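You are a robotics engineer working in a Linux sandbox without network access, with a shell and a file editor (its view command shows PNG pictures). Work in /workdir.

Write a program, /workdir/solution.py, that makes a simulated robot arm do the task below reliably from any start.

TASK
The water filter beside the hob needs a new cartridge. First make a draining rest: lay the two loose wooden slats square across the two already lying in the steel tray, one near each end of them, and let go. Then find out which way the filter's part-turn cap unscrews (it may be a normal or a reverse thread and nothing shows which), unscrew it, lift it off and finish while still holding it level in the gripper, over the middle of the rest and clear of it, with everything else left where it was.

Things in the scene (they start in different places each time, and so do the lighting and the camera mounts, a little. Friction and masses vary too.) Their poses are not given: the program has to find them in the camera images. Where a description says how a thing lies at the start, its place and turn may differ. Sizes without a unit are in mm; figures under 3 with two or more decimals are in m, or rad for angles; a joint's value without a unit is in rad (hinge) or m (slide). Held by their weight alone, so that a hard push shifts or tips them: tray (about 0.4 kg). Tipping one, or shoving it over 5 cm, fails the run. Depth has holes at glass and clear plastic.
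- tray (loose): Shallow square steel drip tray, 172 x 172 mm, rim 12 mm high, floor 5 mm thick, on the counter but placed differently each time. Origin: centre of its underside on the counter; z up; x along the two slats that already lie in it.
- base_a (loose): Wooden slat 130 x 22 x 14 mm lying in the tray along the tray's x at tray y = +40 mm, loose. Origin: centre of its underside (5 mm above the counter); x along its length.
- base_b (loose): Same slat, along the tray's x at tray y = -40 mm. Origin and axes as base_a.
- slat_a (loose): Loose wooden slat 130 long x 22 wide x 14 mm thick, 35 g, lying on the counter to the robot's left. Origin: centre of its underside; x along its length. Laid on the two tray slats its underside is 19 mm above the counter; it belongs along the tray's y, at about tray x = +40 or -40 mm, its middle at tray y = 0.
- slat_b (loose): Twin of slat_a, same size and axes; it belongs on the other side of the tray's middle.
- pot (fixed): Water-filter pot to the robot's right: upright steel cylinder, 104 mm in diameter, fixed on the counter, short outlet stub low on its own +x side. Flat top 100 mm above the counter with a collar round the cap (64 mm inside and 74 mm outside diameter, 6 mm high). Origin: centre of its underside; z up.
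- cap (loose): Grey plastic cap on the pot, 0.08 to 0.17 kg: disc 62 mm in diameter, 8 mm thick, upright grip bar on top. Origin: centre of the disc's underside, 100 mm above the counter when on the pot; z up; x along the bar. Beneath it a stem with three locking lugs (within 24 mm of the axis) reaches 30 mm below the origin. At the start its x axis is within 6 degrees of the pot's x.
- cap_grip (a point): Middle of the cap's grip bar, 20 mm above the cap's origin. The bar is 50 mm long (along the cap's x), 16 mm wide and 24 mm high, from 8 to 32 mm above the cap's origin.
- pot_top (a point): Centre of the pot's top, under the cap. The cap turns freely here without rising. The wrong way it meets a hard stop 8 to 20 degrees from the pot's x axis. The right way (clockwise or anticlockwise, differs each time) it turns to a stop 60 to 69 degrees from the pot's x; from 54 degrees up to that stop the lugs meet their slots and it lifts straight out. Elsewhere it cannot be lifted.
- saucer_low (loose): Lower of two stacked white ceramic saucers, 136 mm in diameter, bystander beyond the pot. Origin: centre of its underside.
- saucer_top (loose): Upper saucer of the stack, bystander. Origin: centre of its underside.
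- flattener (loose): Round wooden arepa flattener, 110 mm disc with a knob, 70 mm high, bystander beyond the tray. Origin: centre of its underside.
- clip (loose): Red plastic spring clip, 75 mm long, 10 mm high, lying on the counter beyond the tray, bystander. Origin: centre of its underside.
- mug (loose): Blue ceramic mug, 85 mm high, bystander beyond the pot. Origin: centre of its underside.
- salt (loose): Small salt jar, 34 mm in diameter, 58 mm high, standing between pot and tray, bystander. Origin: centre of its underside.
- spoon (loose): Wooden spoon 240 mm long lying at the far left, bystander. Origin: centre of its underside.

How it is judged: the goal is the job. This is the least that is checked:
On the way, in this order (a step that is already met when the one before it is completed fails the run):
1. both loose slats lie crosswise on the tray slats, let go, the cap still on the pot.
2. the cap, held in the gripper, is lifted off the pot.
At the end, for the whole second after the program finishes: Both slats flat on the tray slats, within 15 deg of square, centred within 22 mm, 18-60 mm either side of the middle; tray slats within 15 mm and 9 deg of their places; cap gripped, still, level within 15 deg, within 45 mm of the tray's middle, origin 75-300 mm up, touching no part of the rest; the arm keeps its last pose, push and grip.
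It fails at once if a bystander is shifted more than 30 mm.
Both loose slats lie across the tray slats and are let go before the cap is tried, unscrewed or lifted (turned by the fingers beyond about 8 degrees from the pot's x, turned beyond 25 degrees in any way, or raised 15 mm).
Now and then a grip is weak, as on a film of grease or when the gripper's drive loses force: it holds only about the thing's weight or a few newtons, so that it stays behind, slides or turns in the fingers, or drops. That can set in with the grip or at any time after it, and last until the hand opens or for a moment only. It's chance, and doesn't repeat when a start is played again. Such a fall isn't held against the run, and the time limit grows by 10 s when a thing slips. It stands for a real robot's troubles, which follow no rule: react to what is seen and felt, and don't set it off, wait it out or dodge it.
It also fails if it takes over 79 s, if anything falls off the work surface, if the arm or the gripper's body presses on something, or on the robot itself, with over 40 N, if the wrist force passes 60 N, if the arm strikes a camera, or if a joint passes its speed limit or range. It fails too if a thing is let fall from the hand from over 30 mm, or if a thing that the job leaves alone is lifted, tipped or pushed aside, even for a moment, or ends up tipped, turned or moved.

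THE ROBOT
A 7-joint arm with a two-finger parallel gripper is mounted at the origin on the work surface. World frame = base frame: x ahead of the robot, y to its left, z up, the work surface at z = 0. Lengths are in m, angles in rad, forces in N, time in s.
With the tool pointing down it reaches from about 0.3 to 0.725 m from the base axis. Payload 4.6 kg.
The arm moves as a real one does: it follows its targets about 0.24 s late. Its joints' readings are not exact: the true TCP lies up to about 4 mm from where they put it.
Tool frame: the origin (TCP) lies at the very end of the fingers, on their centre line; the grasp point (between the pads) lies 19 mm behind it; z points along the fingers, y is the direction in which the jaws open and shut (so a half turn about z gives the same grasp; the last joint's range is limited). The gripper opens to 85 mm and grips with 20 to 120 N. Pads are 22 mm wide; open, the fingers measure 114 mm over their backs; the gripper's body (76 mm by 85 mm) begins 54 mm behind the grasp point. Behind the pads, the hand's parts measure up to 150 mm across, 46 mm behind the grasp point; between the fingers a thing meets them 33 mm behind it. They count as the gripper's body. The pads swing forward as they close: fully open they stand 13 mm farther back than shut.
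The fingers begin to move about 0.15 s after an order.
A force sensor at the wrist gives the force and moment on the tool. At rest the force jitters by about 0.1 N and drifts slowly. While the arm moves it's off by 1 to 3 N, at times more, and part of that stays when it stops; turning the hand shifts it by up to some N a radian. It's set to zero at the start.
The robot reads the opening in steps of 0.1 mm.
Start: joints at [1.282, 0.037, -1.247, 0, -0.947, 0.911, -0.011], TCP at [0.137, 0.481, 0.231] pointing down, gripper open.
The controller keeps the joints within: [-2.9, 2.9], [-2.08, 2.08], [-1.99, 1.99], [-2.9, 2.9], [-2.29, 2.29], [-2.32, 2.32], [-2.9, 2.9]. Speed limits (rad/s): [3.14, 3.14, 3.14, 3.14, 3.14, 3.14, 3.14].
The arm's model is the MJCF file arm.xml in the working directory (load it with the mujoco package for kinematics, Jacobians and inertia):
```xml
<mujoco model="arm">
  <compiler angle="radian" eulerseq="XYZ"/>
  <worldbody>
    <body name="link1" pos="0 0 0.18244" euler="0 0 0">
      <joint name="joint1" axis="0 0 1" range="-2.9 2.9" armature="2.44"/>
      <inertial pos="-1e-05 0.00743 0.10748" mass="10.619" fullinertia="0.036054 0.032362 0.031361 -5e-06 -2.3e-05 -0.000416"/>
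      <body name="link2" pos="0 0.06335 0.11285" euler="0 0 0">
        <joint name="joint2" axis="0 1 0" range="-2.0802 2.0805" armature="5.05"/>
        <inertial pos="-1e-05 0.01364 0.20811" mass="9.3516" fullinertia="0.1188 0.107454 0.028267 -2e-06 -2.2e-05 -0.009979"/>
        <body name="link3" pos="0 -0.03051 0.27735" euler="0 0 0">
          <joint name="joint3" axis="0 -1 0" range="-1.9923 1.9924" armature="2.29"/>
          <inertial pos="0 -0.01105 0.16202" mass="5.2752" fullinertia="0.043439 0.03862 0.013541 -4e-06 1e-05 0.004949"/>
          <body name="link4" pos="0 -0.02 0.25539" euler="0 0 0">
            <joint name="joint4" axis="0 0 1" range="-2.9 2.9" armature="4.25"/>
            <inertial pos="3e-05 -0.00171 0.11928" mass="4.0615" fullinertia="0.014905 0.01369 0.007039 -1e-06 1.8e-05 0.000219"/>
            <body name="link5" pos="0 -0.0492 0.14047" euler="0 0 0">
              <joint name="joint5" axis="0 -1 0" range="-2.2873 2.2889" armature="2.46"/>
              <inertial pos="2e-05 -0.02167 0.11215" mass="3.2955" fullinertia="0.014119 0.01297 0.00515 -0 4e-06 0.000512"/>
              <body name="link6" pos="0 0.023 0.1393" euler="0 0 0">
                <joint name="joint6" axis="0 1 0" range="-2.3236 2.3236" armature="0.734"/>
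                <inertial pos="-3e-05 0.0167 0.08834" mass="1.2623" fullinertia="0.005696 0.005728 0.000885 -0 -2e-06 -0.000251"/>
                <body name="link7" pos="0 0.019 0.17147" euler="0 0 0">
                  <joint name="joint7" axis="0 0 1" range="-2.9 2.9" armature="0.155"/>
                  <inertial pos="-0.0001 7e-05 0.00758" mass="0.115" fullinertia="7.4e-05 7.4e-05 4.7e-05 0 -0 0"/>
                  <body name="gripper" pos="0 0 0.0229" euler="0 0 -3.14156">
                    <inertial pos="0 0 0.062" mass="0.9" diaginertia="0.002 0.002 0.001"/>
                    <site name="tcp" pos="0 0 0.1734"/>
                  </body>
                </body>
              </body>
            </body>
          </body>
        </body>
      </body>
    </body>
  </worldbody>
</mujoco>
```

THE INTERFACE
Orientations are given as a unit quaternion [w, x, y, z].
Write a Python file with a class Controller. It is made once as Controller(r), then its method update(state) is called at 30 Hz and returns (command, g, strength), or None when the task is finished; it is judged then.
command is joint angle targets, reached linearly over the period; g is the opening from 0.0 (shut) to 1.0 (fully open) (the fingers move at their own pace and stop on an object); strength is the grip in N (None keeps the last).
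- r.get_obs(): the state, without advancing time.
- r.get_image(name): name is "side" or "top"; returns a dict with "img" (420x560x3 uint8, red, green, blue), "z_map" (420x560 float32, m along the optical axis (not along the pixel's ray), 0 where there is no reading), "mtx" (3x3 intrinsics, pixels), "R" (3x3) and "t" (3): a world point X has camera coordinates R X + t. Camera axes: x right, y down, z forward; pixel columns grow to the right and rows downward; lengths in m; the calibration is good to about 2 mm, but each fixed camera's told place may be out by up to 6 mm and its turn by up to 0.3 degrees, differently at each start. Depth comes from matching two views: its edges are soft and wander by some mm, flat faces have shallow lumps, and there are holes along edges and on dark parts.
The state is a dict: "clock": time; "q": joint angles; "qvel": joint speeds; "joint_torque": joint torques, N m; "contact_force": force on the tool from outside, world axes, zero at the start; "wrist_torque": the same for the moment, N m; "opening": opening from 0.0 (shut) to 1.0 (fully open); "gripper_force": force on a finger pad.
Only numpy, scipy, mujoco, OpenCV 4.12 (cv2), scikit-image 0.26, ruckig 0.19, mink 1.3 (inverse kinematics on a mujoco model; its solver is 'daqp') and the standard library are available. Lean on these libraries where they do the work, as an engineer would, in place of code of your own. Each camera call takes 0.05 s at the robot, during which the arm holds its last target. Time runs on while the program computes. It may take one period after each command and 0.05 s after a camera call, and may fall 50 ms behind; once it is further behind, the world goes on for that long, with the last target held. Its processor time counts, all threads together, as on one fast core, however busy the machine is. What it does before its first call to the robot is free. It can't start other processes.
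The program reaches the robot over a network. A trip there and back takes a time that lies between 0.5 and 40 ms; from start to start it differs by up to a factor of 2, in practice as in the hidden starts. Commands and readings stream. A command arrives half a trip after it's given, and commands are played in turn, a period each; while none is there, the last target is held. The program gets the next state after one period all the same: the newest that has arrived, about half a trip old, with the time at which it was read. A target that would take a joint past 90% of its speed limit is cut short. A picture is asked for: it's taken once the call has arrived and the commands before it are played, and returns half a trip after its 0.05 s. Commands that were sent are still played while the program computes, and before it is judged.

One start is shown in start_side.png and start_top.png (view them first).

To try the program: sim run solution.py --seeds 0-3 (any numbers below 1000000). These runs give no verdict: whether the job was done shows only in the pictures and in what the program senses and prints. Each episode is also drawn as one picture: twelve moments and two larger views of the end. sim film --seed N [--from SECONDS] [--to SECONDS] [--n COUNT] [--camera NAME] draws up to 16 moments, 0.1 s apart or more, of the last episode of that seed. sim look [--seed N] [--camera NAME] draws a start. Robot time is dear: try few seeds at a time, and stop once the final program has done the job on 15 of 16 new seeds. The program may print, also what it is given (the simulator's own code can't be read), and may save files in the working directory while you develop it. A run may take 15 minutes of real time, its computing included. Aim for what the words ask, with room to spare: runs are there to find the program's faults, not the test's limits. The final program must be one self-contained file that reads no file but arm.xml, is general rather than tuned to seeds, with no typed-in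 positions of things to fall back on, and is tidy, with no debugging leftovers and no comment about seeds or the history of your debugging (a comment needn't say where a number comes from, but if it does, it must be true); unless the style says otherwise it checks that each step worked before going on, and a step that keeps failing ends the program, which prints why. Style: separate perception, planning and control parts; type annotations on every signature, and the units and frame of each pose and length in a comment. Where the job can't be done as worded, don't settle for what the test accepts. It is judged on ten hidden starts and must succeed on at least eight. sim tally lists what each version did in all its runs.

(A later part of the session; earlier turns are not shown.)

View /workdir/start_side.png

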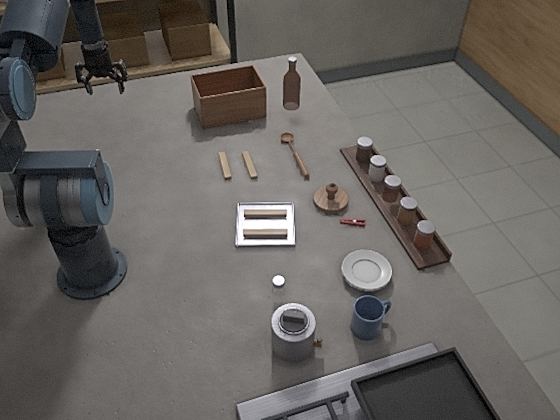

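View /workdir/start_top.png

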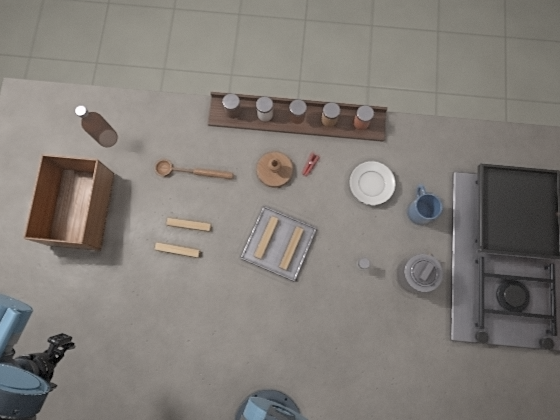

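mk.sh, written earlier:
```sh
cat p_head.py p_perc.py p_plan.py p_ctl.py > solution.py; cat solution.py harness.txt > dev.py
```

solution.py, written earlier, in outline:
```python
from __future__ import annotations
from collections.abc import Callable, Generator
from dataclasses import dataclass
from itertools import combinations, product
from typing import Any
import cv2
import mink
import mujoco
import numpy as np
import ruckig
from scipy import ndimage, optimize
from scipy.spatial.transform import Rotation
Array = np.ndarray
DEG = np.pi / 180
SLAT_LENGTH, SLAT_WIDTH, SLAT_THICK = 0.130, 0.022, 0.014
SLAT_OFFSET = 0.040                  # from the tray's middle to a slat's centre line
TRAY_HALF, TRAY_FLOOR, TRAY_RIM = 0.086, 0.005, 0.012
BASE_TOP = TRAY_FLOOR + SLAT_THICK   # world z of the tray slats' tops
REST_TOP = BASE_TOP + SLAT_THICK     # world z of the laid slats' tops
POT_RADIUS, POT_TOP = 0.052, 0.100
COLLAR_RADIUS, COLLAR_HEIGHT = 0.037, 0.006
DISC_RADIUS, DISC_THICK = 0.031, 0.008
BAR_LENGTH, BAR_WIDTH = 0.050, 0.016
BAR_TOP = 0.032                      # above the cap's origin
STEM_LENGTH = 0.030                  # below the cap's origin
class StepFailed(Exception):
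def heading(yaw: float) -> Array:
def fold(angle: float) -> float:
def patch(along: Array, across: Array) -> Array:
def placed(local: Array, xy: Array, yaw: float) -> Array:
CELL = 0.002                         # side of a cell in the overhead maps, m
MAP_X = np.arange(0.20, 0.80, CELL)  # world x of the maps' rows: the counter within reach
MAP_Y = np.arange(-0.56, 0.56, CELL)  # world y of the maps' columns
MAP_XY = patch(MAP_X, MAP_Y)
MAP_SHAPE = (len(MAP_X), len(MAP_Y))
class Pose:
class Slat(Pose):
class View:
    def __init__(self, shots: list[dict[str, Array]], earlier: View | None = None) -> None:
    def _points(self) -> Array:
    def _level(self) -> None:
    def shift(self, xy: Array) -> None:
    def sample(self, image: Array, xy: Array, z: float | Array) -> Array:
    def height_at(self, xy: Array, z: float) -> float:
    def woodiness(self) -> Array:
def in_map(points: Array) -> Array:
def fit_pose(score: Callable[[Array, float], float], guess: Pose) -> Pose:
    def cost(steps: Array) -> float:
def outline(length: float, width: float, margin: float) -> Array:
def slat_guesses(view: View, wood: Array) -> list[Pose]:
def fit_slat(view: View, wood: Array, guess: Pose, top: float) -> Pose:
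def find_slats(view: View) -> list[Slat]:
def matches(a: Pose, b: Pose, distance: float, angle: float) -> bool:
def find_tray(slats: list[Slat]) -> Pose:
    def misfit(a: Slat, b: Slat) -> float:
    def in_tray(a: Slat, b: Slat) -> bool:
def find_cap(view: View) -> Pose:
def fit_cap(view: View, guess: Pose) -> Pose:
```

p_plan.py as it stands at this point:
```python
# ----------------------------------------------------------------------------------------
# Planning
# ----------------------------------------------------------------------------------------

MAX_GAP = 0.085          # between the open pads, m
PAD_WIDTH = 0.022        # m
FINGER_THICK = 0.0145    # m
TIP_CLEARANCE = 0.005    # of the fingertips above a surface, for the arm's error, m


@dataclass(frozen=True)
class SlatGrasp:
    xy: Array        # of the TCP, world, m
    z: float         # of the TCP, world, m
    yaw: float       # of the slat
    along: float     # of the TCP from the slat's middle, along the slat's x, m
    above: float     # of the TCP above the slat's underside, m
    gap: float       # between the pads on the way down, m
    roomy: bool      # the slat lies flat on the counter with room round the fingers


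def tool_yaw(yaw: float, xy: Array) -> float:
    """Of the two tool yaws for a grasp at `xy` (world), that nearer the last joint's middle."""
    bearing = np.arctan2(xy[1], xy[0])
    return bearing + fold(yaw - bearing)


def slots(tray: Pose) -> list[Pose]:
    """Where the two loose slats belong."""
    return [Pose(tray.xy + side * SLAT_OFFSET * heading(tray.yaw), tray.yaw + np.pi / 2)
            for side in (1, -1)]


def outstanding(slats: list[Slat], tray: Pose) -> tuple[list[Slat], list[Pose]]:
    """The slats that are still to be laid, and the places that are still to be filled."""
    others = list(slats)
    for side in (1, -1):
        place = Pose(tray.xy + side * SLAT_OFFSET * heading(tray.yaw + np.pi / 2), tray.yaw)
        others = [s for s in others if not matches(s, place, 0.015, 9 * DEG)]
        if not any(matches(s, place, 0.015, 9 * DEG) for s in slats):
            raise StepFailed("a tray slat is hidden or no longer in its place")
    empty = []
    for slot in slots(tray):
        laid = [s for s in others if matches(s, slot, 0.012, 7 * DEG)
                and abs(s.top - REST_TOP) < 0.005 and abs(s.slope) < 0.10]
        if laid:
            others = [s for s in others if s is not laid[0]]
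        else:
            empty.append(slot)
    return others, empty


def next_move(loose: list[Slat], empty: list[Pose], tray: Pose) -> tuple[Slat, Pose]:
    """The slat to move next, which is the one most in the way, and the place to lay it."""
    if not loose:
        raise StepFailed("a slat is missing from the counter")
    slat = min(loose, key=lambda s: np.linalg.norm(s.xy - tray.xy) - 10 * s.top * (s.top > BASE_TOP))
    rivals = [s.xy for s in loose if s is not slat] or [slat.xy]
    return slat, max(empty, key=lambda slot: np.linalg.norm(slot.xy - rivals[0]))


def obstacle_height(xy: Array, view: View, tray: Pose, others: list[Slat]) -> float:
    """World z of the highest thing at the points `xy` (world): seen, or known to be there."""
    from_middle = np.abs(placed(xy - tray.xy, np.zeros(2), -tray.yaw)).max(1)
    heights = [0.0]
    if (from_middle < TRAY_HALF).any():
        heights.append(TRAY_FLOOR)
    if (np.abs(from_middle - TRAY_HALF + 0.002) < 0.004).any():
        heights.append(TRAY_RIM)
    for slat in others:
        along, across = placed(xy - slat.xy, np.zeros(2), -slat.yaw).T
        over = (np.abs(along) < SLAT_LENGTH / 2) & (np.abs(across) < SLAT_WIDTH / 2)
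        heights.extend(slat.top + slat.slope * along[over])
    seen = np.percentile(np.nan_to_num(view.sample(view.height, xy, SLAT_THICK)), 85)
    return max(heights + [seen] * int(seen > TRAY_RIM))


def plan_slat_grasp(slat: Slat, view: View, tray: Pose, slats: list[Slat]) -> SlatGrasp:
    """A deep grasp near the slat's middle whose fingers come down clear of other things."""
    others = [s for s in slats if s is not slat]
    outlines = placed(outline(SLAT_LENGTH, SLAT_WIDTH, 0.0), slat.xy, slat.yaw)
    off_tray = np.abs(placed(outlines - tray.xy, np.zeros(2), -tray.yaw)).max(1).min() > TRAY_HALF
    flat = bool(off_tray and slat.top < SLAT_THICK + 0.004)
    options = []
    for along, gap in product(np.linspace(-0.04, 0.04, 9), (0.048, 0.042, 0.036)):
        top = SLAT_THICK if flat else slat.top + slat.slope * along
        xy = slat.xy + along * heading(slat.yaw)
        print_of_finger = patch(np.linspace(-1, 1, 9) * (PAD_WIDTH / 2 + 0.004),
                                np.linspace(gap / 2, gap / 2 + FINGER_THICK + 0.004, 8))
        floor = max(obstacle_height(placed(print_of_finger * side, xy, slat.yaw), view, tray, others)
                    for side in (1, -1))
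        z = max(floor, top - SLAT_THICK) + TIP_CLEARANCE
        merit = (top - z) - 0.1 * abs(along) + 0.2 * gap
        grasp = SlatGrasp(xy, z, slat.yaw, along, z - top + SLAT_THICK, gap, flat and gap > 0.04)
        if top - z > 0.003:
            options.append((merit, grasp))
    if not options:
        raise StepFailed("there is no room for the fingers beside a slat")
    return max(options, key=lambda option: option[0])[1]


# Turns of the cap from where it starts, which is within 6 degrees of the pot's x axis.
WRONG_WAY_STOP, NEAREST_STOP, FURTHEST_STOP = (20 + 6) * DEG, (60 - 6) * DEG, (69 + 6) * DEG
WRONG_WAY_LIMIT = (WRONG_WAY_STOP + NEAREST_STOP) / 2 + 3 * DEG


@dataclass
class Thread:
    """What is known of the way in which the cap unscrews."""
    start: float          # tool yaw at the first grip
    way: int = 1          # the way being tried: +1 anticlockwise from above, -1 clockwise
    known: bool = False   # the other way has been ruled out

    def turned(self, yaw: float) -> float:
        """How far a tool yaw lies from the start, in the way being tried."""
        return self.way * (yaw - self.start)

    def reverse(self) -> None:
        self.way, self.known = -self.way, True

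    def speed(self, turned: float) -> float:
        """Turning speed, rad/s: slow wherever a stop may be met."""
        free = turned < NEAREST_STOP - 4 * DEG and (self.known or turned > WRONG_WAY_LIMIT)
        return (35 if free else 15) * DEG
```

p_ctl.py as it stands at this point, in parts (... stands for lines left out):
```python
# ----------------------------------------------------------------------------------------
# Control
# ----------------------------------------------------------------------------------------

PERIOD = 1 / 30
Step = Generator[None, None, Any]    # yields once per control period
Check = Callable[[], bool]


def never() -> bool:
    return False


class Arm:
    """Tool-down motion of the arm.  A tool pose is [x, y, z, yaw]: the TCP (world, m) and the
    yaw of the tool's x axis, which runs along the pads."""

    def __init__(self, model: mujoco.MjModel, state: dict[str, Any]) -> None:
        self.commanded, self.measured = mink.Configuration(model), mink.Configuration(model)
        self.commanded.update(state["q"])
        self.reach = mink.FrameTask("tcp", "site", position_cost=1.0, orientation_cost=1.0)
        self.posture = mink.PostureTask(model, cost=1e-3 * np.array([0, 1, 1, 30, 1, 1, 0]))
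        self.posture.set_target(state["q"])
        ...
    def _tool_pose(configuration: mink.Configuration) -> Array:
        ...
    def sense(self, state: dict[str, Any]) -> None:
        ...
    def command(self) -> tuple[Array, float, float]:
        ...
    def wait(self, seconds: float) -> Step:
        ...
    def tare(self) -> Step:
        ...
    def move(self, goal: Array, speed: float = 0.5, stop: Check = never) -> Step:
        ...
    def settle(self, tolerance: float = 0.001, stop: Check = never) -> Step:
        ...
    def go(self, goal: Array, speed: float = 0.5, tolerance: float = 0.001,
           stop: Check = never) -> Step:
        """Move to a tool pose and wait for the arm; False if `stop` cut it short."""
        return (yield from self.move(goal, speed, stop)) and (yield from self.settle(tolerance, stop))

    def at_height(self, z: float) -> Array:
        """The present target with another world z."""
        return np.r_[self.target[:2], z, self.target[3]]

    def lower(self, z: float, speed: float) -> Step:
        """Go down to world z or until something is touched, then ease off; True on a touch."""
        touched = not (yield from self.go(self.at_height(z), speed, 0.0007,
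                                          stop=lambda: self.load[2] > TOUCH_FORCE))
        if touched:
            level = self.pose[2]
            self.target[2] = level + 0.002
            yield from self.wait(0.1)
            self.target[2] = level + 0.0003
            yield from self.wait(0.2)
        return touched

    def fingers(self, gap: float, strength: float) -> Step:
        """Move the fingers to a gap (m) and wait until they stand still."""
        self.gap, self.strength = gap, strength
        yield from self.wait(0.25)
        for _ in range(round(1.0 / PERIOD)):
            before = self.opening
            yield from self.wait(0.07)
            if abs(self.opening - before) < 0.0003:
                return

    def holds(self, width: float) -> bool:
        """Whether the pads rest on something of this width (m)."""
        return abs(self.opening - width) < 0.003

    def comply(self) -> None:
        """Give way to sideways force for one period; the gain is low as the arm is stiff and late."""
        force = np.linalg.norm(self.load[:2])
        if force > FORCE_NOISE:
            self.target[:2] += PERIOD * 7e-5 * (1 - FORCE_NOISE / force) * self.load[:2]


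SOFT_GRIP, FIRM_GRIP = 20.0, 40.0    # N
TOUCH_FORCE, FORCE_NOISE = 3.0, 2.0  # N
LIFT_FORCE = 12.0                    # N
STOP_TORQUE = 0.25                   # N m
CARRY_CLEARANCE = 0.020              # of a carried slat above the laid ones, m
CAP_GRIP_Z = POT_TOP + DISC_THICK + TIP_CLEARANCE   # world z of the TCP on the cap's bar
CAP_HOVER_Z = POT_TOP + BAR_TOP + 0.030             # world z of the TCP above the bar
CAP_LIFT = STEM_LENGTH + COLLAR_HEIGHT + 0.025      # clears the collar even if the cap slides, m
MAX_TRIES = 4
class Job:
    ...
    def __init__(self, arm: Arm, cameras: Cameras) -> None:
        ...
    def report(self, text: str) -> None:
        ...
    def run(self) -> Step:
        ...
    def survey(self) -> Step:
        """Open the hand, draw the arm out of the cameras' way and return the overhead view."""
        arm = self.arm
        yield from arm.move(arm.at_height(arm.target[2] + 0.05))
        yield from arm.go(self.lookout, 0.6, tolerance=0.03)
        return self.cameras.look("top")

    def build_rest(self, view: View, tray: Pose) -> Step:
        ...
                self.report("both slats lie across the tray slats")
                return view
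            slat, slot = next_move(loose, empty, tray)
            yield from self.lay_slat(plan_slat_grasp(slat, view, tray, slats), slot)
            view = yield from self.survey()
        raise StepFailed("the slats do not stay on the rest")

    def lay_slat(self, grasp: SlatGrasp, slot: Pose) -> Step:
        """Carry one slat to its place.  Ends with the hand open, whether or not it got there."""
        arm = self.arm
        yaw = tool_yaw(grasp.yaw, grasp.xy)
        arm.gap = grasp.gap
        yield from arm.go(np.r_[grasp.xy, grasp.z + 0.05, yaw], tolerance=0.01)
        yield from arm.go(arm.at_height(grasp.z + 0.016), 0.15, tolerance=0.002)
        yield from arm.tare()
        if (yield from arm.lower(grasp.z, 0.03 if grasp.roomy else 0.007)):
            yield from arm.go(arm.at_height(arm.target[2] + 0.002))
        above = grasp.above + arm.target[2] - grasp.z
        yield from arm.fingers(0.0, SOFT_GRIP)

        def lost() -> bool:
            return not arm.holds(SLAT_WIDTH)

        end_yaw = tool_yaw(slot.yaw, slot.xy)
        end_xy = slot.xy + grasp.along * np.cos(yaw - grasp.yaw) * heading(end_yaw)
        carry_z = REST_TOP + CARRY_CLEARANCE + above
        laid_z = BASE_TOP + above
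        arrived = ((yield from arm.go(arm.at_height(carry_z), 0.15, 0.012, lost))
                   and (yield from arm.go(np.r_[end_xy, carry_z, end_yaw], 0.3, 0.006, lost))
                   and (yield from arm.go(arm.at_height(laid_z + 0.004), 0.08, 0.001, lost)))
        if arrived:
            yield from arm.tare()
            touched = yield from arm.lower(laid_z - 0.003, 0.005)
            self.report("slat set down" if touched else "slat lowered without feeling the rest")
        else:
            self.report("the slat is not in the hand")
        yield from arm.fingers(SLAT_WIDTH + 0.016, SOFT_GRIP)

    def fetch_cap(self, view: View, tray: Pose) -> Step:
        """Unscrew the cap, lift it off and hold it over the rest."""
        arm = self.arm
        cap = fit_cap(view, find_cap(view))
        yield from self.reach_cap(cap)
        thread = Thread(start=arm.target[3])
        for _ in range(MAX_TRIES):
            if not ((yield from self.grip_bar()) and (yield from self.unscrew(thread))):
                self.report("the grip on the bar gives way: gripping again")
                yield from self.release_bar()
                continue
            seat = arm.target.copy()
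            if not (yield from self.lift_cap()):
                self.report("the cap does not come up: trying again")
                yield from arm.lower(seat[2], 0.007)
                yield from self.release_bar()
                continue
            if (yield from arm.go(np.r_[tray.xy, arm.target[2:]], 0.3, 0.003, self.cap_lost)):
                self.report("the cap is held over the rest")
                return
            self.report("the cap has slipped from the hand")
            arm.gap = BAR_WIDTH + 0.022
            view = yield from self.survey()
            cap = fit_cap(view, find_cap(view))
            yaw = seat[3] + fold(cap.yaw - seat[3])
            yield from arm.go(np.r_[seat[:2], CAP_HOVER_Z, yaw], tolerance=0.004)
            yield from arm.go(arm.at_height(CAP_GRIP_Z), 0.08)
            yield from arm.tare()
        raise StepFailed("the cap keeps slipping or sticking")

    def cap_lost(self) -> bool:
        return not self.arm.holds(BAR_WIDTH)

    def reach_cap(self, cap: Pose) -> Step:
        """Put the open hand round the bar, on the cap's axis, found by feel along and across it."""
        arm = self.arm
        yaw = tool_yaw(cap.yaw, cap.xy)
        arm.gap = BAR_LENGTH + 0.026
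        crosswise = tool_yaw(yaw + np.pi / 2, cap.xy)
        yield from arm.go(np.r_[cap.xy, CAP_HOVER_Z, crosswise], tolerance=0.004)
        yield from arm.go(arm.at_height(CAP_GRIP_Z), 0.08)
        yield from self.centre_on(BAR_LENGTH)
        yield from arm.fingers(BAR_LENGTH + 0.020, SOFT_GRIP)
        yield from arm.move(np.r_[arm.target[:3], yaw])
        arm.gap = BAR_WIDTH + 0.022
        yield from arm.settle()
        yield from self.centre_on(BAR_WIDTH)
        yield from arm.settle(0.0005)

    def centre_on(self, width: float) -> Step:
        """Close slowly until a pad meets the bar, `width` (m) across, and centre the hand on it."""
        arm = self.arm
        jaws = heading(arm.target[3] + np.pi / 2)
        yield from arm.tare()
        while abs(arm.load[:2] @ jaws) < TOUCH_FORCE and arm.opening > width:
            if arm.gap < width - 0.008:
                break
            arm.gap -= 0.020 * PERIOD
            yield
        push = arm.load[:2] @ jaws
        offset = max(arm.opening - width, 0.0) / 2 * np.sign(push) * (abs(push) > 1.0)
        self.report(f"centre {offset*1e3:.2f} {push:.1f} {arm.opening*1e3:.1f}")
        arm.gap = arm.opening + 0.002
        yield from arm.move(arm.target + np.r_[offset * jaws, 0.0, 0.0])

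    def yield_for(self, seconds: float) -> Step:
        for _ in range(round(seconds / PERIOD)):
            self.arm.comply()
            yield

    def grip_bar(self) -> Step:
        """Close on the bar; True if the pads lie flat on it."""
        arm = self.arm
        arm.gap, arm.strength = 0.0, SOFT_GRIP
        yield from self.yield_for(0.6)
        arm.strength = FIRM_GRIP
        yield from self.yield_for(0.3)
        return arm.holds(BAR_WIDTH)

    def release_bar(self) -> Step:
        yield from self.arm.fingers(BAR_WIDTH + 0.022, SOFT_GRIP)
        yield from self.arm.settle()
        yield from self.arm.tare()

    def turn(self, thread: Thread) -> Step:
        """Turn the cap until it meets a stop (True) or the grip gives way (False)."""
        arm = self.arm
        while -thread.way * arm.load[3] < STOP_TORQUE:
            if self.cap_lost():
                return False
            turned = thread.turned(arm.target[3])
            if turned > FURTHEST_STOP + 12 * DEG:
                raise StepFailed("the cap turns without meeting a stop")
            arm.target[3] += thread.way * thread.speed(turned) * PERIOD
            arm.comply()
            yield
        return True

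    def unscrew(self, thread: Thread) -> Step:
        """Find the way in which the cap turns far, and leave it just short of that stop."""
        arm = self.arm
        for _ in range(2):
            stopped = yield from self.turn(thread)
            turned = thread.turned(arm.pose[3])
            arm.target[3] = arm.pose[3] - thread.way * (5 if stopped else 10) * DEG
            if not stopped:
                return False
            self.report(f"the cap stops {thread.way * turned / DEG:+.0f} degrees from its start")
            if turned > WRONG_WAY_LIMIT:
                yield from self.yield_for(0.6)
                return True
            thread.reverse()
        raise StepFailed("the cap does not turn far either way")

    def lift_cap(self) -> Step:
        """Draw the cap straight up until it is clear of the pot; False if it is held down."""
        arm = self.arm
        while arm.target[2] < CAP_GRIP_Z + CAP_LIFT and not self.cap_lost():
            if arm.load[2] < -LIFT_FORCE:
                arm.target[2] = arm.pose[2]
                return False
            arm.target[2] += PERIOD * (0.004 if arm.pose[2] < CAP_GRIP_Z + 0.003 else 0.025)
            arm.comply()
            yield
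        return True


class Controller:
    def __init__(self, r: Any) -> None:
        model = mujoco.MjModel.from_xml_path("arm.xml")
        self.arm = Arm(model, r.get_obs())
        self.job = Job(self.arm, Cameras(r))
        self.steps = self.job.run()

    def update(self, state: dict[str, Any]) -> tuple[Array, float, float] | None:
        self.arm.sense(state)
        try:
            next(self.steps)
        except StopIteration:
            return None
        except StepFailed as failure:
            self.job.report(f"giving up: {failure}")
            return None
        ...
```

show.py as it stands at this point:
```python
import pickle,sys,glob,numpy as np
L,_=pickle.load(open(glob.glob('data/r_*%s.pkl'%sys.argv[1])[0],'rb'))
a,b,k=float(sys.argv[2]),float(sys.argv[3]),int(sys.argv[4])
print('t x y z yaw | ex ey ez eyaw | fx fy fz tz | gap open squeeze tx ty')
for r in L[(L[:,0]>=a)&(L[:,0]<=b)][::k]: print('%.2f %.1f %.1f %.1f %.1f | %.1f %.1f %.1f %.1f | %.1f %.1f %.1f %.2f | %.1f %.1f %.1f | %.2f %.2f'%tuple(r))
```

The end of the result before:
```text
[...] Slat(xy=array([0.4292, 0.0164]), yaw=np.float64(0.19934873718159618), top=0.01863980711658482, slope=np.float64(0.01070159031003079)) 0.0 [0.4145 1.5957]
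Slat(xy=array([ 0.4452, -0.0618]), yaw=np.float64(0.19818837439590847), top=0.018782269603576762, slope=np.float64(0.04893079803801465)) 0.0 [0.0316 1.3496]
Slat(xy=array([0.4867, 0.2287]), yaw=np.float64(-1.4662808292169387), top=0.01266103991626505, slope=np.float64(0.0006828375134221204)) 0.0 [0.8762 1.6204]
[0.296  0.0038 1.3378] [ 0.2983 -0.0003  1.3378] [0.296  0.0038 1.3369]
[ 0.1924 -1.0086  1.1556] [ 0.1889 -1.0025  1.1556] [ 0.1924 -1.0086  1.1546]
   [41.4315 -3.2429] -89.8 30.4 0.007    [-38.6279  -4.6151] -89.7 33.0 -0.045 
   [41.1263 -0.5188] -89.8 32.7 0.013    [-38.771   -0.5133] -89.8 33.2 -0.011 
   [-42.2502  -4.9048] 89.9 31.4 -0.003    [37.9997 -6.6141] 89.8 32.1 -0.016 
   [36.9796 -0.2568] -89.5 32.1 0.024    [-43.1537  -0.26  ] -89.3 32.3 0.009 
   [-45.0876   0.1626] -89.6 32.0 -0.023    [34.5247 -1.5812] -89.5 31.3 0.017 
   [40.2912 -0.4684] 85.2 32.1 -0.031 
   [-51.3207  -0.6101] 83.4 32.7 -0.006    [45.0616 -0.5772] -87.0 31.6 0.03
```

```bash
cd /workdir; python - <<'E'
s=open('p_plan.py').read()
s=s.replace('''def slots(''','''def carry_yaws(grasp: SlatGrasp, slot: Pose) -> tuple[float, float]:
    """Tool yaws for taking and for laying a slat.

    The shorter turn is used: it lets an error in the cameras' places cancel along the slat.
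    """
    turn = fold(slot.yaw - grasp.yaw)
    yaw = tool_yaw(grasp.yaw + turn / 2, (grasp.xy + slot.xy) / 2) - turn / 2
    return yaw, yaw + turn


def slots(''').replace("matches(s, slot, 0.012, 7 * DEG)","matches(s, slot, 0.013, 7 * DEG)")
s=s.replace('''    known: bool = False   # the other way has been ruled out
''','''    known: bool = False   # the other way has been ruled out
    blocked: int = 0      # lifts that the lugs have prevented
''').replace('''    def speed(self''','''    def back_off(self) -> float:
        """How far to turn back from a stop, where the grip is wound up, to free the lugs."""
        return (4, 2, 6)[self.blocked % 3] * DEG

    def speed(self''')
open('p_plan.py','w').write(s)

s=open('p_ctl.py').read()
a=s.index('SOFT_GRIP, FIRM_GRIP =');b=s.index('class Job')
s=s[:a]+s[b:]
s=s.replace('''PERIOD = 1 / 30
''','''PERIOD = 1 / 30
SOFT_GRIP, FIRM_GRIP = 20.0, 40.0                   # N
FORCE_NOISE, TOUCH_FORCE, LIFT_FORCE = 2.0, 3.5, 12.0   # N
STOP_TORQUE = 0.25                                  # N m
CREEP = 0.008                                       # speed at which contact is safe, m/s
CARRY_CLEARANCE = 0.020                             # of a carried slat above the laid ones, m
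CAP_GRIP_Z = POT_TOP + DISC_THICK + TIP_CLEARANCE   # world z of the TCP on the cap's bar, m
CAP_HOVER_Z = POT_TOP + BAR_TOP + 0.030             # world z of the TCP above the bar, m
CAP_LIFT = STEM_LENGTH + COLLAR_HEIGHT + 0.022      # clears the collar even if the cap slides, m
BAR_GAP = BAR_WIDTH + 0.022                         # between the pads, open round the bar, m
MAX_TRIES = 4

''')
a=s.index('    def lower(');b=s.index('    def fingers(')
s=s[:a]+'''    def lower(self, z: float, speed: float, stop: Check = never) -> Step:
        """Go down to world z, unless `stop` or a touch comes first; True on a touch."""
        def touching() -> bool:
            return self.load[2] > TOUCH_FORCE

        yield from self.go(self.at_height(z), speed, 0.0007, lambda: touching() or stop())
        if not touching():
            return False
        level = self.pose[2]
        self.target[2] = level + 0.002       # a brief pull upwards ends the lagging descent
        yield from self.wait(0.1)
        self.target[2] = level + 0.0005
        yield from self.wait(0.1)
        return True

'''+s[b:]
s=s.replace('''    def comply(self''','''    def grips(self, width: float) -> bool:
        """Whether the pads press on something of this width (m) about as hard as ordered."""
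        return self.holds(width) and self.squeeze > 0.7 * self.strength

    def comply(self''')
s=s.replace('''self.load[:2]


class Job''','''self.load[:2]

    def comply_for(self, seconds: float) -> Step:
        for _ in range(round(seconds / PERIOD)):
            self.comply()
            yield


class Job''')
s=s.replace('"""Open the hand, draw the arm','"""Draw the arm')
a=s.index('    def lay_slat');b=s.index('class Controller')
s=s[:a]+'''    def lay_slat(self, grasp: SlatGrasp, slot: Pose) -> Step:
        """Carry one slat to its place.  Ends with the hand open, whether or not it got there."""
        arm = self.arm
        yaw, end_yaw = carry_yaws(grasp, slot)
        yield from self.grip_slat(grasp, yaw)
        above = grasp.above + arm.target[2] - grasp.z
        carry_z = REST_TOP + CARRY_CLEARANCE + above
        end_xy = slot.xy + grasp.along * np.cos(yaw - grasp.yaw) * heading(end_yaw)

        def weak() -> bool:
            return not arm.grips(SLAT_WIDTH)

        def lost() -> bool:
            return not arm.holds(SLAT_WIDTH)

        if not (yield from arm.go(arm.at_height(carry_z), 0.15, 0.012, weak)):
            self.report("the grip on the slat is poor: leaving it to start again")
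            yield from arm.lower(grasp.z, 2 * CREEP, lost)
        elif ((yield from arm.go(np.r_[end_xy, carry_z, end_yaw], 0.3, 0.006, lost))
              and (yield from arm.go(arm.at_height(BASE_TOP + above + 0.008), 0.08, 0.003, lost))):
            yield from arm.tare()
            touched = yield from arm.lower(BASE_TOP + above - 0.003, CREEP, lost)
            self.report("slat set down" if touched else "slat lowered without feeling the rest")
        else:
            self.report("the slat has slipped from the hand")
        yield from arm.fingers(SLAT_WIDTH + 0.016, SOFT_GRIP)

    def grip_slat(self, grasp: SlatGrasp, yaw: float) -> Step:
        """Bring the fingers down round a slat and close them."""
        arm = self.arm
        arm.gap = grasp.gap
        yield from arm.go(np.r_[grasp.xy, grasp.z + 0.05, yaw], tolerance=0.01)
        yield from arm.go(arm.at_height(grasp.z + 0.016), 0.15, tolerance=0.002)
        yield from arm.tare()
        if (yield from arm.lower(grasp.z, 0.03 if grasp.roomy else CREEP)):
            yield from arm.go(arm.at_height(arm.target[2] + 0.002))
        yield from arm.fingers(0.0, SOFT_GRIP)

    def fetch_cap(self, view: View, tray: Pose) -> Step:
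        """Unscrew the cap, lift it off and hold it over the rest."""
        arm = self.arm
        yield from self.feel_for_cap(fit_cap(view, find_cap(view)))
        thread = Thread(start=arm.target[3])
        for _ in range(MAX_TRIES):
            yield from self.unscrew(thread)
            seat = arm.target.copy()
            if (yield from self.lift_cap(thread)) and (yield from self.carry_cap(tray)):
                self.report("the cap is held over the rest")
                return
            yield from arm.fingers(BAR_GAP, SOFT_GRIP)
            view = yield from self.survey()
            cap = fit_cap(view, find_cap(view))
            yield from self.straddle_bar(seat[:2], seat[3] + fold(cap.yaw - seat[3]))
            yield from arm.tare()
        raise StepFailed("the cap keeps slipping or sticking")

    def straddle_bar(self, xy: Array, yaw: float) -> Step:
        """Bring the open fingers down round the cap's bar at `xy` (world)."""
        arm = self.arm
        yield from arm.go(np.r_[xy, CAP_HOVER_Z, yaw], tolerance=0.004)
        yield from arm.tare()
        if (yield from arm.lower(CAP_GRIP_Z, 0.06)) and arm.target[2] > CAP_GRIP_Z + 0.005:
            raise StepFailed("something is in the fingers' way at the cap")

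    def feel_for_cap(self, cap: Pose) -> Step:
        """Put the open hand round the bar, on the cap's axis, found by feel along and across it."""
        arm = self.arm
        yaw = tool_yaw(cap.yaw, cap.xy)
        arm.gap = BAR_LENGTH + 0.026
        yield from self.straddle_bar(cap.xy, tool_yaw(yaw + np.pi / 2, cap.xy))
        yield from self.centre_on(BAR_LENGTH)
        yield from arm.fingers(BAR_LENGTH + 0.020, SOFT_GRIP)
        yield from arm.move(np.r_[arm.target[:3], yaw])
        arm.gap = BAR_GAP
        yield from arm.settle()
        yield from self.centre_on(BAR_WIDTH)
        yield from arm.settle(0.0005)

    def centre_on(self, width: float) -> Step:
        """Close slowly until a pad meets the bar, `width` (m) across, and centre the hand on it."""
        arm = self.arm
        jaws = heading(arm.target[3] + np.pi / 2)
        yield from arm.tare()
        while (abs(arm.load[:2] @ jaws) < TOUCH_FORCE and arm.opening > width
               and arm.gap > width - 0.008):
            arm.gap -= 0.020 * PERIOD
            yield
        push = arm.load[:2] @ jaws
        offset = max(arm.opening - width, 0.0) / 2 * np.sign(push) * (abs(push) > FORCE_NOISE)
        arm.gap = arm.opening + 0.002
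        yield from arm.move(arm.target + np.r_[offset * jaws, 0.0, 0.0])

    def unscrew(self, thread: Thread) -> Step:
        """Grip the cap, find the way in which it turns far and leave it just short of that stop."""
        arm = self.arm
        for _ in range(MAX_TRIES):
            yield from self.grip_bar()
            while (yield from self.turn(thread)):
                turned = thread.turned(arm.pose[3])
                arm.target[3] = arm.pose[3] - thread.way * thread.back_off()
                self.report(f"the cap stops {thread.way * turned / DEG:+.0f} degrees from its start")
                if turned > WRONG_WAY_LIMIT:
                    yield from arm.comply_for(0.5)
                    return
                if thread.known:
                    raise StepFailed("the cap does not turn far either way")
                thread.reverse()
            self.report("the grip on the cap is poor: gripping again")
            pried = max(arm.opening - BAR_WIDTH, 0.0) / PAD_WIDTH
            arm.target[3] = arm.pose[3] - thread.way * min(pried, 10 * DEG)
            yield from arm.fingers(BAR_GAP, SOFT_GRIP)
            yield from arm.settle()
            yield from arm.tare()
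        raise StepFailed("the fingers get no firm grip on the cap")

    def grip_bar(self) -> Step:
        """Close softly, so that hand and cap can line up, then firmly."""
        arm = self.arm
        arm.gap, arm.strength = 0.0, SOFT_GRIP
        yield from arm.comply_for(0.6)
        arm.strength = FIRM_GRIP
        yield from arm.comply_for(0.4)

    def turn(self, thread: Thread) -> Step:
        """Turn the cap until it meets a stop (True) or the grip is found poor (False)."""
        arm = self.arm
        while arm.grips(BAR_WIDTH):
            if -thread.way * arm.load[3] > STOP_TORQUE:
                return True
            turned = thread.turned(arm.target[3])
            if turned > FURTHEST_STOP + 15 * DEG:
                raise StepFailed("the cap turns without meeting a stop")
            arm.target[3] += thread.way * thread.speed(turned) * PERIOD
            arm.comply()
            yield
        return False

    def lift_cap(self, thread: Thread) -> Step:
        """Draw the cap straight up, clear of the pot (True), or else put it back (False)."""
        arm = self.arm
        seat_z = arm.target[2]
        while arm.grips(BAR_WIDTH) and arm.load[2] > -LIFT_FORCE:
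            if arm.target[2] > seat_z + CAP_LIFT:
                return True
            risen = arm.pose[2] - seat_z
            speed = 0.004 if risen < 0.003 else 0.025 if risen < STEM_LENGTH else 0.06
            arm.target[2] += speed * PERIOD
            arm.comply()
            yield
        blocked = arm.load[2] <= -LIFT_FORCE
        thread.blocked += int(blocked)
        self.report("the lugs hold the cap down" if blocked else "the grip fails while lifting the cap")
        arm.target[2], arm.strength = arm.pose[2], SOFT_GRIP
        yield from arm.lower(seat_z, 1.5 * CREEP, lambda: not arm.holds(BAR_WIDTH))
        return False

    def carry_cap(self, tray: Pose) -> Step:
        """Bring the cap to rest over the tray's middle; False if it leaves the hand."""
        arm = self.arm
        goal = np.r_[tray.xy, arm.target[2:]]
        if not (yield from arm.go(goal, 0.4, 0.001, lambda: not arm.holds(BAR_WIDTH))):
            self.report("the cap has slipped from the hand")
            return False
        if not arm.grips(BAR_WIDTH):
            self.report("warning: the grip on the cap has become weak")
        return True


'''+s[b:]
open('p_ctl.py','w').write(s)
E
sh mk.sh
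cat > drop.txt <<'E'

_B2 = Controller
class Controller(_B2):
    frac = None; n = 0
    def __init__(s, r):
        super().__init__(r); s.count = 0; s.seg = None
        lay = s.job.lay_slat; s.which = 1 + _t.time_ns() // 1000 % 2
        def wrapped(grasp, slot):
            s.count += 1; print('   grasp', np.round([grasp.z, grasp.along, grasp.gap], 4), grasp.roomy)
            s.seg = (grasp.xy, slot.xy) if s.count == s.which else None
            yield from lay(grasp, slot)
        s.job.lay_slat = wrapped
        s.job.fetch_cap = lambda *a: iter(())
        s.frac = np.random.default_rng(_t.time_ns()).uniform(.45, 1)
    def update(s, st):
        a = s.arm
        if s.n or (s.seg and a.gap == 0 and np.linalg.norm(a.target[:2] - s.seg[0]) / np.linalg.norm(s.seg[1] - s.seg[0]) > s.frac):
            s.n += 1
            if s.n == 1: print('DROP', s.which, s.frac)
            if s.n < 9:
                q, g, f = super().update(st); return q, 0.31, f
        return super().update(st)
E
cat dev.py drop.txt > devdrop.py; sim run devdrop.py --seeds 11-16
```

```text
seed 11: ran (35.37 s, 0.78 s of it while the program computed)
  peaks (forces smoothed over 0.04 s; joint_speed as a share of its limit): {'wrist_N': 18.76, 'joint_speed': 0.8}
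  printed:
    /workdir/data/r_5563072402.pkl
       grasp [0.005 0.    0.048] True
      9.7 s  slat set down
       grasp [0.005 0.    0.048] True
    DROP 2 0.6872602924379121
     18.4 s  the slat has slipped from the hand
       grasp [ 0.0126 -0.01    0.048 ] False
     30.5 s  slat set down
     33.5 s  both slats lie across the tray slats
seed 12: ran (22.03 s, 0.64 s of it while the program computed)
  peaks (forces smoothed over 0.04 s; joint_speed as a share of its limit): {'wrist_N': 13.03, 'joint_speed': 0.68}
  printed:
    /workdir/data/r_5563720172.pkl
       grasp [0.005 0.    0.048] True
      5.6 s  the grip on the slat is poor: leaving it to start again
       grasp [0.005 0.    0.048] True
    DROP 2 0.5254456166281077
     17.6 s  the slat has slipped from the hand
     20.1 s  giving up: a tray slat is hidden or no longer in its place
seed 13: ran (21.6 s, 0.64 s of it while the program computed)
  peaks (forces smoothed over 0.04 s; joint_speed as a share of its limit): {'wrist_N': 19.52, 'joint_speed': 0.57}
  printed:
    /workdir/data/r_5563460953.pkl
       grasp [0.005 0.    0.048] True
      9.2 s  slat set down
       grasp [0.005 0.    0.048] True
    DROP 2 0.7189039267087322
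     17.3 s  the slat has slipped from the hand
     19.7 s  giving up: there is no room for the fingers beside a slat
seed 14: ran (32.02 s, 0.79 s of it while the program computed)
  peaks (forces smoothed over 0.04 s; joint_speed as a share of its limit): {'wrist_N': 20.73, 'joint_speed': 0.62}
  printed:
    /workdir/data/r_5563127429.pkl
       grasp [0.005 0.    0.048] True
      5.1 s  the grip on the slat is poor: leaving it to start again
       grasp [0.005 0.    0.048] True
     17.0 s  slat set down
       grasp [0.005 0.    0.048] True
     27.9 s  slat set down
     30.1 s  both slats lie across the tray slats
seed 15: ran (34.38 s, 0.76 s of it while the program computed)
  peaks (forces smoothed over 0.04 s; joint_speed as a share of its limit): {'wrist_N': 17.39, 'joint_speed': 0.61}
  printed:
    /workdir/data/r_5596466661.pkl
       grasp [0.005 0.    0.048] True
      9.1 s  slat set down
       grasp [0.005 0.    0.048] True
    DROP 2 0.7551520475230504
     17.5 s  the slat has slipped from the hand
       grasp [0.0105 0.     0.042 ] False
     30.1 s  slat set down
     32.5 s  giving up: a tray slat is hidden or no longer in its place
seed 16: ran (35.29 s, 0.82 s of it while the program computed)
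  peaks (forces smoothed over 0.04 s; joint_speed as a share of its limit): {'wrist_N': 12.35, 'joint_speed': 0.75}
  printed:
    /workdir/data/r_5596582585.pkl
       grasp [0.005 0.    0.048] True
    DROP 1 0.6383888954593118
      7.0 s  the slat has slipped from the hand
       grasp [ 0.0207 -0.01    0.048 ] False
     18.9 s  slat set down
       grasp [0.005 0.    0.048] True
     30.9 s  slat set down
     33.5 s  both slats lie across the tray slats
seed 11 drawn, picture: /workdir/pics/film_27_11.png
seed 12 drawn, picture: /workdir/pics/film_27_12.png
seed 13 drawn, picture: /workdir/pics/film_27_13.png
seed 14 drawn, picture: /workdir/pics/film_27_14.png
seed 15 drawn, picture: /workdir/pics/film_27_15.png
seed 16 drawn, picture: /workdir/pics/film_27_16.png
6 run
```

```bash
cd /workdir; cat > t8.py <<'E'
from solution import *
import pickle,glob,sys
np.set_printoptions(precision=1,suppress=True)
rows=[]
for k in sys.argv[1:]:
    L,ims=pickle.load(open(glob.glob('data/r_*%s.pkl'%k)[0],'rb'))
    t=[i for n,i in ims[:-2] if n=='top'];vs=[View(t[j:j+3]) for j in range(0,len(t),3)];tr=find_tray(find_slats(vs[0]));row=[]
    for v in vs[-3:]:
        print(k,[(placed(s.xy-tr.xy,np.zeros(2),-tr.yaw)*1e3).round().tolist()+[round(fold(s.yaw-tr.yaw)/DEG),round(s.top*1e3),round(float(s.slope),2)] for s in find_slats(v)])
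        g=np.arange(-.16,.16,.001);xy=placed(patch(-g,-g),tr.xy,tr.yaw)
        row.append(np.dstack([v.sample(v.rgb[...,c],xy,.02).reshape(len(g),-1) for c in(2,1,0)]))
    rows.append(np.vstack(row))
cv2.imwrite('v.png',np.hstack(rows).astype('u1'))
E
python t8.py 2402 0172 0953 6661 2585; python show.py 0172 4.8 6.6 2; python show.py 7429 4.6 6 2
```

View /workdir/v.png

```text
2402 [[103.0, 391.0, 54, 14, -0.01], [-42.0, -2.0, -90, 31, -0.03], [-0.0, -40.0, 0, 19, -0.02], [1.0, 40.0, 0, 20, -0.08]]
2402 [[57.0, 110.0, 77, 23, 0.16], [-42.0, -1.0, -90, 31, -0.05], [-1.0, -40.0, 0, 19, -0.03], [-2.0, 40.0, 0, 22, -0.09]]
2402 [[38.0, -1.0, 90, 32, 0.0], [-42.0, -1.0, -90, 32, -0.06], [-1.0, 39.0, -1, 24, -0.03], [-1.0, -40.0, 0, 21, 0.05]]
0172 [[62.0, 185.0, 39, 13, 0.01], [0.0, -40.0, 0, 19, 0.01], [-127.0, 381.0, -78, 14, 0.03], [-0.0, 40.0, 0, 18, 0.04]]
0172 [[62.0, 186.0, 39, 13, 0.01], [-1.0, -40.0, 0, 19, 0.03], [-1.0, 40.0, 0, 18, 0.05], [-127.0, 381.0, -78, 14, 0.02]]
0172 [[18.0, 77.0, -48, 10, 0.35]]
0953 [[37.0, 184.0, -87, 13, -0.03], [-0.0, 40.0, 0, 19, 0.01], [0.0, -40.0, 0, 18, -0.03], [-151.0, 168.0, -75, 13, 0.01]]
0953 [[41.0, -2.0, -90, 33, 0.04], [0.0, 40.0, 0, 21, 0.04], [1.0, -40.0, -1, 21, 0.01], [-150.0, 168.0, -75, 14, -0.01]]
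0953 [[42.0, -1.0, 90, 33, 0.03], [3.0, 40.0, 1, 21, 0.03], [1.0, -42.0, 2, 19, 0.0], [-112.0, 27.0, 85, 14, -0.02]]
6661 [[42.0, -1.0, -90, 33, -0.04], [1.0, 40.0, 1, 21, 0.11], [0.0, -40.0, 0, 22, 0.09], [-134.0, 259.0, 82, 12, 0.04]]
6661 [[42.0, -1.0, -90, 33, -0.04], [0.0, 40.0, 1, 21, 0.08], [-38.0, 40.0, 1, 19, 0.01], [-0.0, -40.0, -1, 21, 0.09]]
6661 [[53.0, -7.0, 77, 30, -0.19], [-38.0, 35.0, -89, 28, -0.1], [-0.0, -40.0, 1, 21, 0.06], [-112.0, 62.0, 88, 14, -0.02]]
2585 [[2.0, 62.0, 89, 31, 0.14], [25.0, 373.0, 73, 13, 0.0], [0.0, 39.0, 0, 18, -0.0], [0.0, -40.0, 0, 18, -0.02]]
2585 [[-46.0, 1.0, 89, 32, 0.01], [24.0, 373.0, 73, 14, 0.0], [-1.0, -39.0, 0, 19, -0.06], [-1.0, 39.0, 0, 19, -0.08]]
2585 [[-46.0, 1.0, 89, 31, 0.02], [35.0, 2.0, 90, 30, -0.01], [0.0, -40.0, -1, 19, -0.01], [-2.0, 39.0, 0, 21, -0.06]]
t x y z yaw | ex ey ez eyaw | fx fy fz tz | gap open squeeze tx ty
4.82 561.4 178.4 5.0 46.1 | 0.0 0.0 0.1 -0.0 | -0.2 0.2 -0.2 0.00 | 0.0 23.6 0.0 | -0.03 -0.02
4.88 561.4 178.4 5.0 46.1 | 0.1 0.0 0.1 -0.0 | -2.7 -0.3 13.2 -0.00 | 0.0 21.2 21.7 | -0.14 0.42
4.95 561.4 178.4 5.4 46.1 | 0.1 0.0 -0.3 -0.0 | -2.7 -0.5 12.6 0.01 | 0.0 21.2 21.6 | -0.14 0.45
5.02 561.4 178.4 8.2 46.1 | 0.1 0.0 -3.1 -0.0 | -2.6 -0.5 12.5 0.00 | 0.0 21.2 21.6 | -0.14 0.44
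5.08 561.4 178.4 15.0 46.1 | 0.1 0.0 -9.9 -0.0 | -2.6 -0.6 12.3 0.00 | 0.0 21.2 21.6 | -0.15 0.44
5.15 561.4 178.4 24.5 46.1 | 0.1 0.0 -19.3 -0.0 | -2.7 -0.4 9.6 0.00 | 0.0 21.2 21.3 | -0.14 0.43
5.22 561.4 178.4 34.5 46.1 | 0.1 0.1 -28.9 -0.0 | -0.3 0.3 -1.1 -0.00 | 0.0 21.2 20.3 | -0.00 -0.04
5.28 561.4 178.4 44.3 46.1 | -0.2 -0.1 -36.0 -0.0 | -0.1 0.0 -1.0 -0.01 | 0.0 21.2 20.3 | -0.03 -0.03
5.35 561.4 178.4 52.5 46.1 | -0.4 -0.1 -38.5 -0.0 | -0.1 0.0 -1.1 -0.00 | 0.0 21.2 20.3 | -0.01 -0.01
5.42 561.4 178.4 56.9 46.1 | -0.1 -0.0 -35.2 -0.0 | -0.8 0.7 -1.4 0.00 | 0.0 21.2 20.3 | -0.02 -0.01
5.48 561.4 178.4 58.0 46.1 | 0.2 0.1 -27.7 -0.0 | -1.2 -0.5 -0.5 -0.01 | 0.0 21.2 20.3 | -0.01 -0.01
5.55 561.4 178.4 58.0 46.1 | 0.4 0.1 -19.2 -0.0 | -0.3 0.7 -0.3 -0.00 | 0.0 21.4 17.0 | -0.01 -0.02
5.62 561.4 178.4 57.6 46.1 | 0.5 0.2 -11.8 -0.0 | -0.4 -0.4 -1.2 -0.00 | 0.0 21.7 6.7 | -0.01 -0.03
5.68 561.4 178.4 56.6 46.1 | 0.5 0.2 -5.8 -0.0 | -0.1 -0.5 -1.0 -0.01 | 0.0 21.7 5.7 | -0.01 -0.02
5.75 561.4 178.4 55.5 46.1 | 0.4 0.1 -1.8 -0.0 | -0.2 0.0 -0.5 -0.01 | 0.0 21.7 5.6 | -0.01 -0.02
5.82 561.4 178.4 54.4 46.1 | 0.2 0.1 0.8 -0.0 | -0.2 0.1 -0.1 0.01 | 0.0 21.7 5.5 | -0.01 -0.03
5.88 561.4 178.4 53.4 46.1 | 0.1 0.0 2.4 -0.0 | 0.3 -0.3 -0.2 -0.00 | 0.0 21.7 5.5 | -0.01 -0.02
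5.95 561.4 178.4 52.3 46.1 | 0.0 0.0 3.5 -0.0 | 0.1 -0.1 -0.6 0.00 | 0.0 21.7 5.5 | -0.01 -0.03
6.02 561.4 178.4 51.2 46.1 | 0.0 0.0 4.6 -0.0 | 0.1 0.1 -0.3 -0.00 | 0.0 21.7 5.5 | -0.00 -0.02
6.08 561.4 178.4 50.2 46.1 | -0.0 0.0 5.4 -0.0 | 0.0 -0.1 -0.1 -0.01 | 0.0 21.7 5.5 | -0.00 -0.01
6.15 561.4 178.4 49.1 46.1 | -0.1 -0.0 5.6 -0.0 | -0.2 -0.5 0.0 -0.01 | 0.0 21.7 5.5 | -0.01 -0.02
6.22 561.4 178.4 48.0 46.1 | -0.2 -0.0 5.4 -0.0 | -0.2 0.2 0.1 0.00 | 0.0 21.7 5.5 | -0.01 -0.02
6.28 561.4 178.4 47.0 46.1 | -0.1 -0.0 5.3 -0.0 | -0.5 0.1 -0.2 -0.00 | 0.0 21.7 5.5 | 0.01 -0.02
6.35 561.4 178.4 45.9 46.1 | -0.1 -0.1 5.2 -0.0 | 0.3 -0.2 -0.5 -0.01 | 0.0 21.7 5.5 | -0.00 -0.01
6.42 561.4 178.4 44.8 46.1 | -0.1 -0.1 5.1 -0.0 | 0.4 -0.2 -0.7 -0.02 | 0.0 21.7 5.5 | -0.01 -0.00
6.48 561.4 178.4 43.8 46.1 | -0.1 -0.1 5.0 -0.0 | 0.6 -0.0 -0.1 -0.01 | 0.0 21.7 5.5 | 0.00 -0.01
6.55 561.4 178.4 42.7 46.1 | -0.1 -0.1 5.0 -0.0 | -0.5 0.0 -0.4 -0.00 | 0.0 21.7 5.5 | 0.00 -0.02
t x y z yaw | ex ey ez eyaw | fx fy fz tz | gap open squeeze tx ty
4.61 625.1 281.4 5.0 104.1 | 0.0 0.0 0.3 -0.0 | -0.2 -0.3 0.0 -0.00 | 0.0 48.0 0.0 | 0.00 -0.01
4.67 625.1 281.4 5.0 104.1 | 0.0 0.0 0.2 -0.0 | -0.2 -0.2 -0.2 -0.01 | 0.0 46.5 0.0 | 0.00 0.01
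4.74 625.1 281.4 5.0 104.1 | 0.0 0.0 0.1 -0.0 | -0.2 -0.1 -0.1 -0.01 | 0.0 37.3 0.0 | -0.00 -0.00
4.81 625.1 281.4 5.0 104.1 | 0.0 0.0 0.1 -0.0 | -0.5 -0.2 -0.2 -0.01 | 0.0 27.4 0.0 | -0.02 0.02
4.88 625.1 281.4 5.0 104.1 | 0.1 0.1 0.1 0.0 | -1.2 -0.9 13.3 0.00 | 0.0 21.1 21.5 | -0.20 0.15
4.94 625.1 281.4 5.0 104.1 | 0.1 0.1 0.1 0.0 | -2.6 -1.2 11.0 0.01 | 0.0 21.1 21.2 | -0.22 0.46
5.01 625.1 281.4 6.3 104.1 | 0.1 0.1 -1.2 0.0 | -2.5 -1.2 11.2 -0.00 | 0.0 21.1 21.2 | -0.24 0.47
5.08 625.1 281.4 11.1 104.1 | 0.1 0.1 -6.1 0.0 | -0.3 -0.1 0.6 -0.00 | 0.0 21.1 20.4 | -0.01 0.02
5.14 625.1 281.4 10.7 104.1 | 0.1 0.0 -5.7 0.0 | -0.0 -0.1 -0.3 -0.00 | 0.0 21.7 6.8 | -0.00 0.00
5.21 625.1 281.4 9.7 104.1 | 0.1 0.1 -4.6 0.0 | -0.2 0.0 -0.5 0.00 | 0.0 21.7 6.2 | 0.01 -0.02
5.28 625.1 281.4 8.6 104.1 | -0.1 -0.0 -2.6 0.0 | -0.4 -0.4 -0.8 -0.00 | 0.0 21.7 5.9 | -0.01 0.01
5.34 625.1 281.4 7.6 104.1 | -0.1 -0.0 -0.1 0.0 | -0.2 -0.4 -1.0 0.01 | 0.0 21.7 5.8 | 0.01 0.01
5.41 625.1 281.4 6.5 104.1 | 0.0 0.0 1.8 0.0 | -0.4 -0.4 -0.6 0.00 | 0.0 21.7 5.8 | 0.01 -0.00
5.47 625.1 281.4 5.4 104.1 | 0.0 0.0 3.0 0.0 | -0.4 -0.6 -0.9 -0.01 | 0.0 21.7 5.8 | 0.00 -0.01
5.54 625.1 281.4 5.0 104.1 | 0.0 0.0 3.4 0.0 | -0.1 -0.5 -0.7 0.00 | 0.0 21.7 5.8 | 0.01 -0.02
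5.61 625.1 281.4 5.0 104.1 | 0.0 0.0 3.3 0.0 | 0.0 -0.6 -0.9 0.01 | 0.0 21.7 5.8 | 0.01 0.00
5.67 625.1 281.4 5.0 104.1 | 0.3 0.1 2.8 0.0 | -0.0 -0.3 -0.7 0.00 | 0.0 21.7 5.8 | 0.02 -0.01
5.74 625.1 281.4 5.0 104.1 | 0.2 0.1 2.0 0.0 | -0.0 -0.2 -0.7 0.00 | 0.0 21.7 5.8 | 0.01 0.01
5.81 625.1 281.4 5.0 104.1 | -0.0 0.0 1.3 0.0 | -0.3 -0.3 -0.6 -0.00 | 0.0 21.7 5.8 | 0.00 -0.00
5.88 625.1 281.4 5.0 104.1 | -0.2 -0.1 0.8 0.0 | -0.3 -0.1 -0.7 -0.00 | 0.0 21.7 5.8 | 0.00 0.00
5.94 625.1 281.4 5.0 104.1 | -0.2 -0.0 0.5 0.0 | -0.4 -0.3 -0.4 0.00 | 38.0 21.7 5.8 | 0.01 0.00
```

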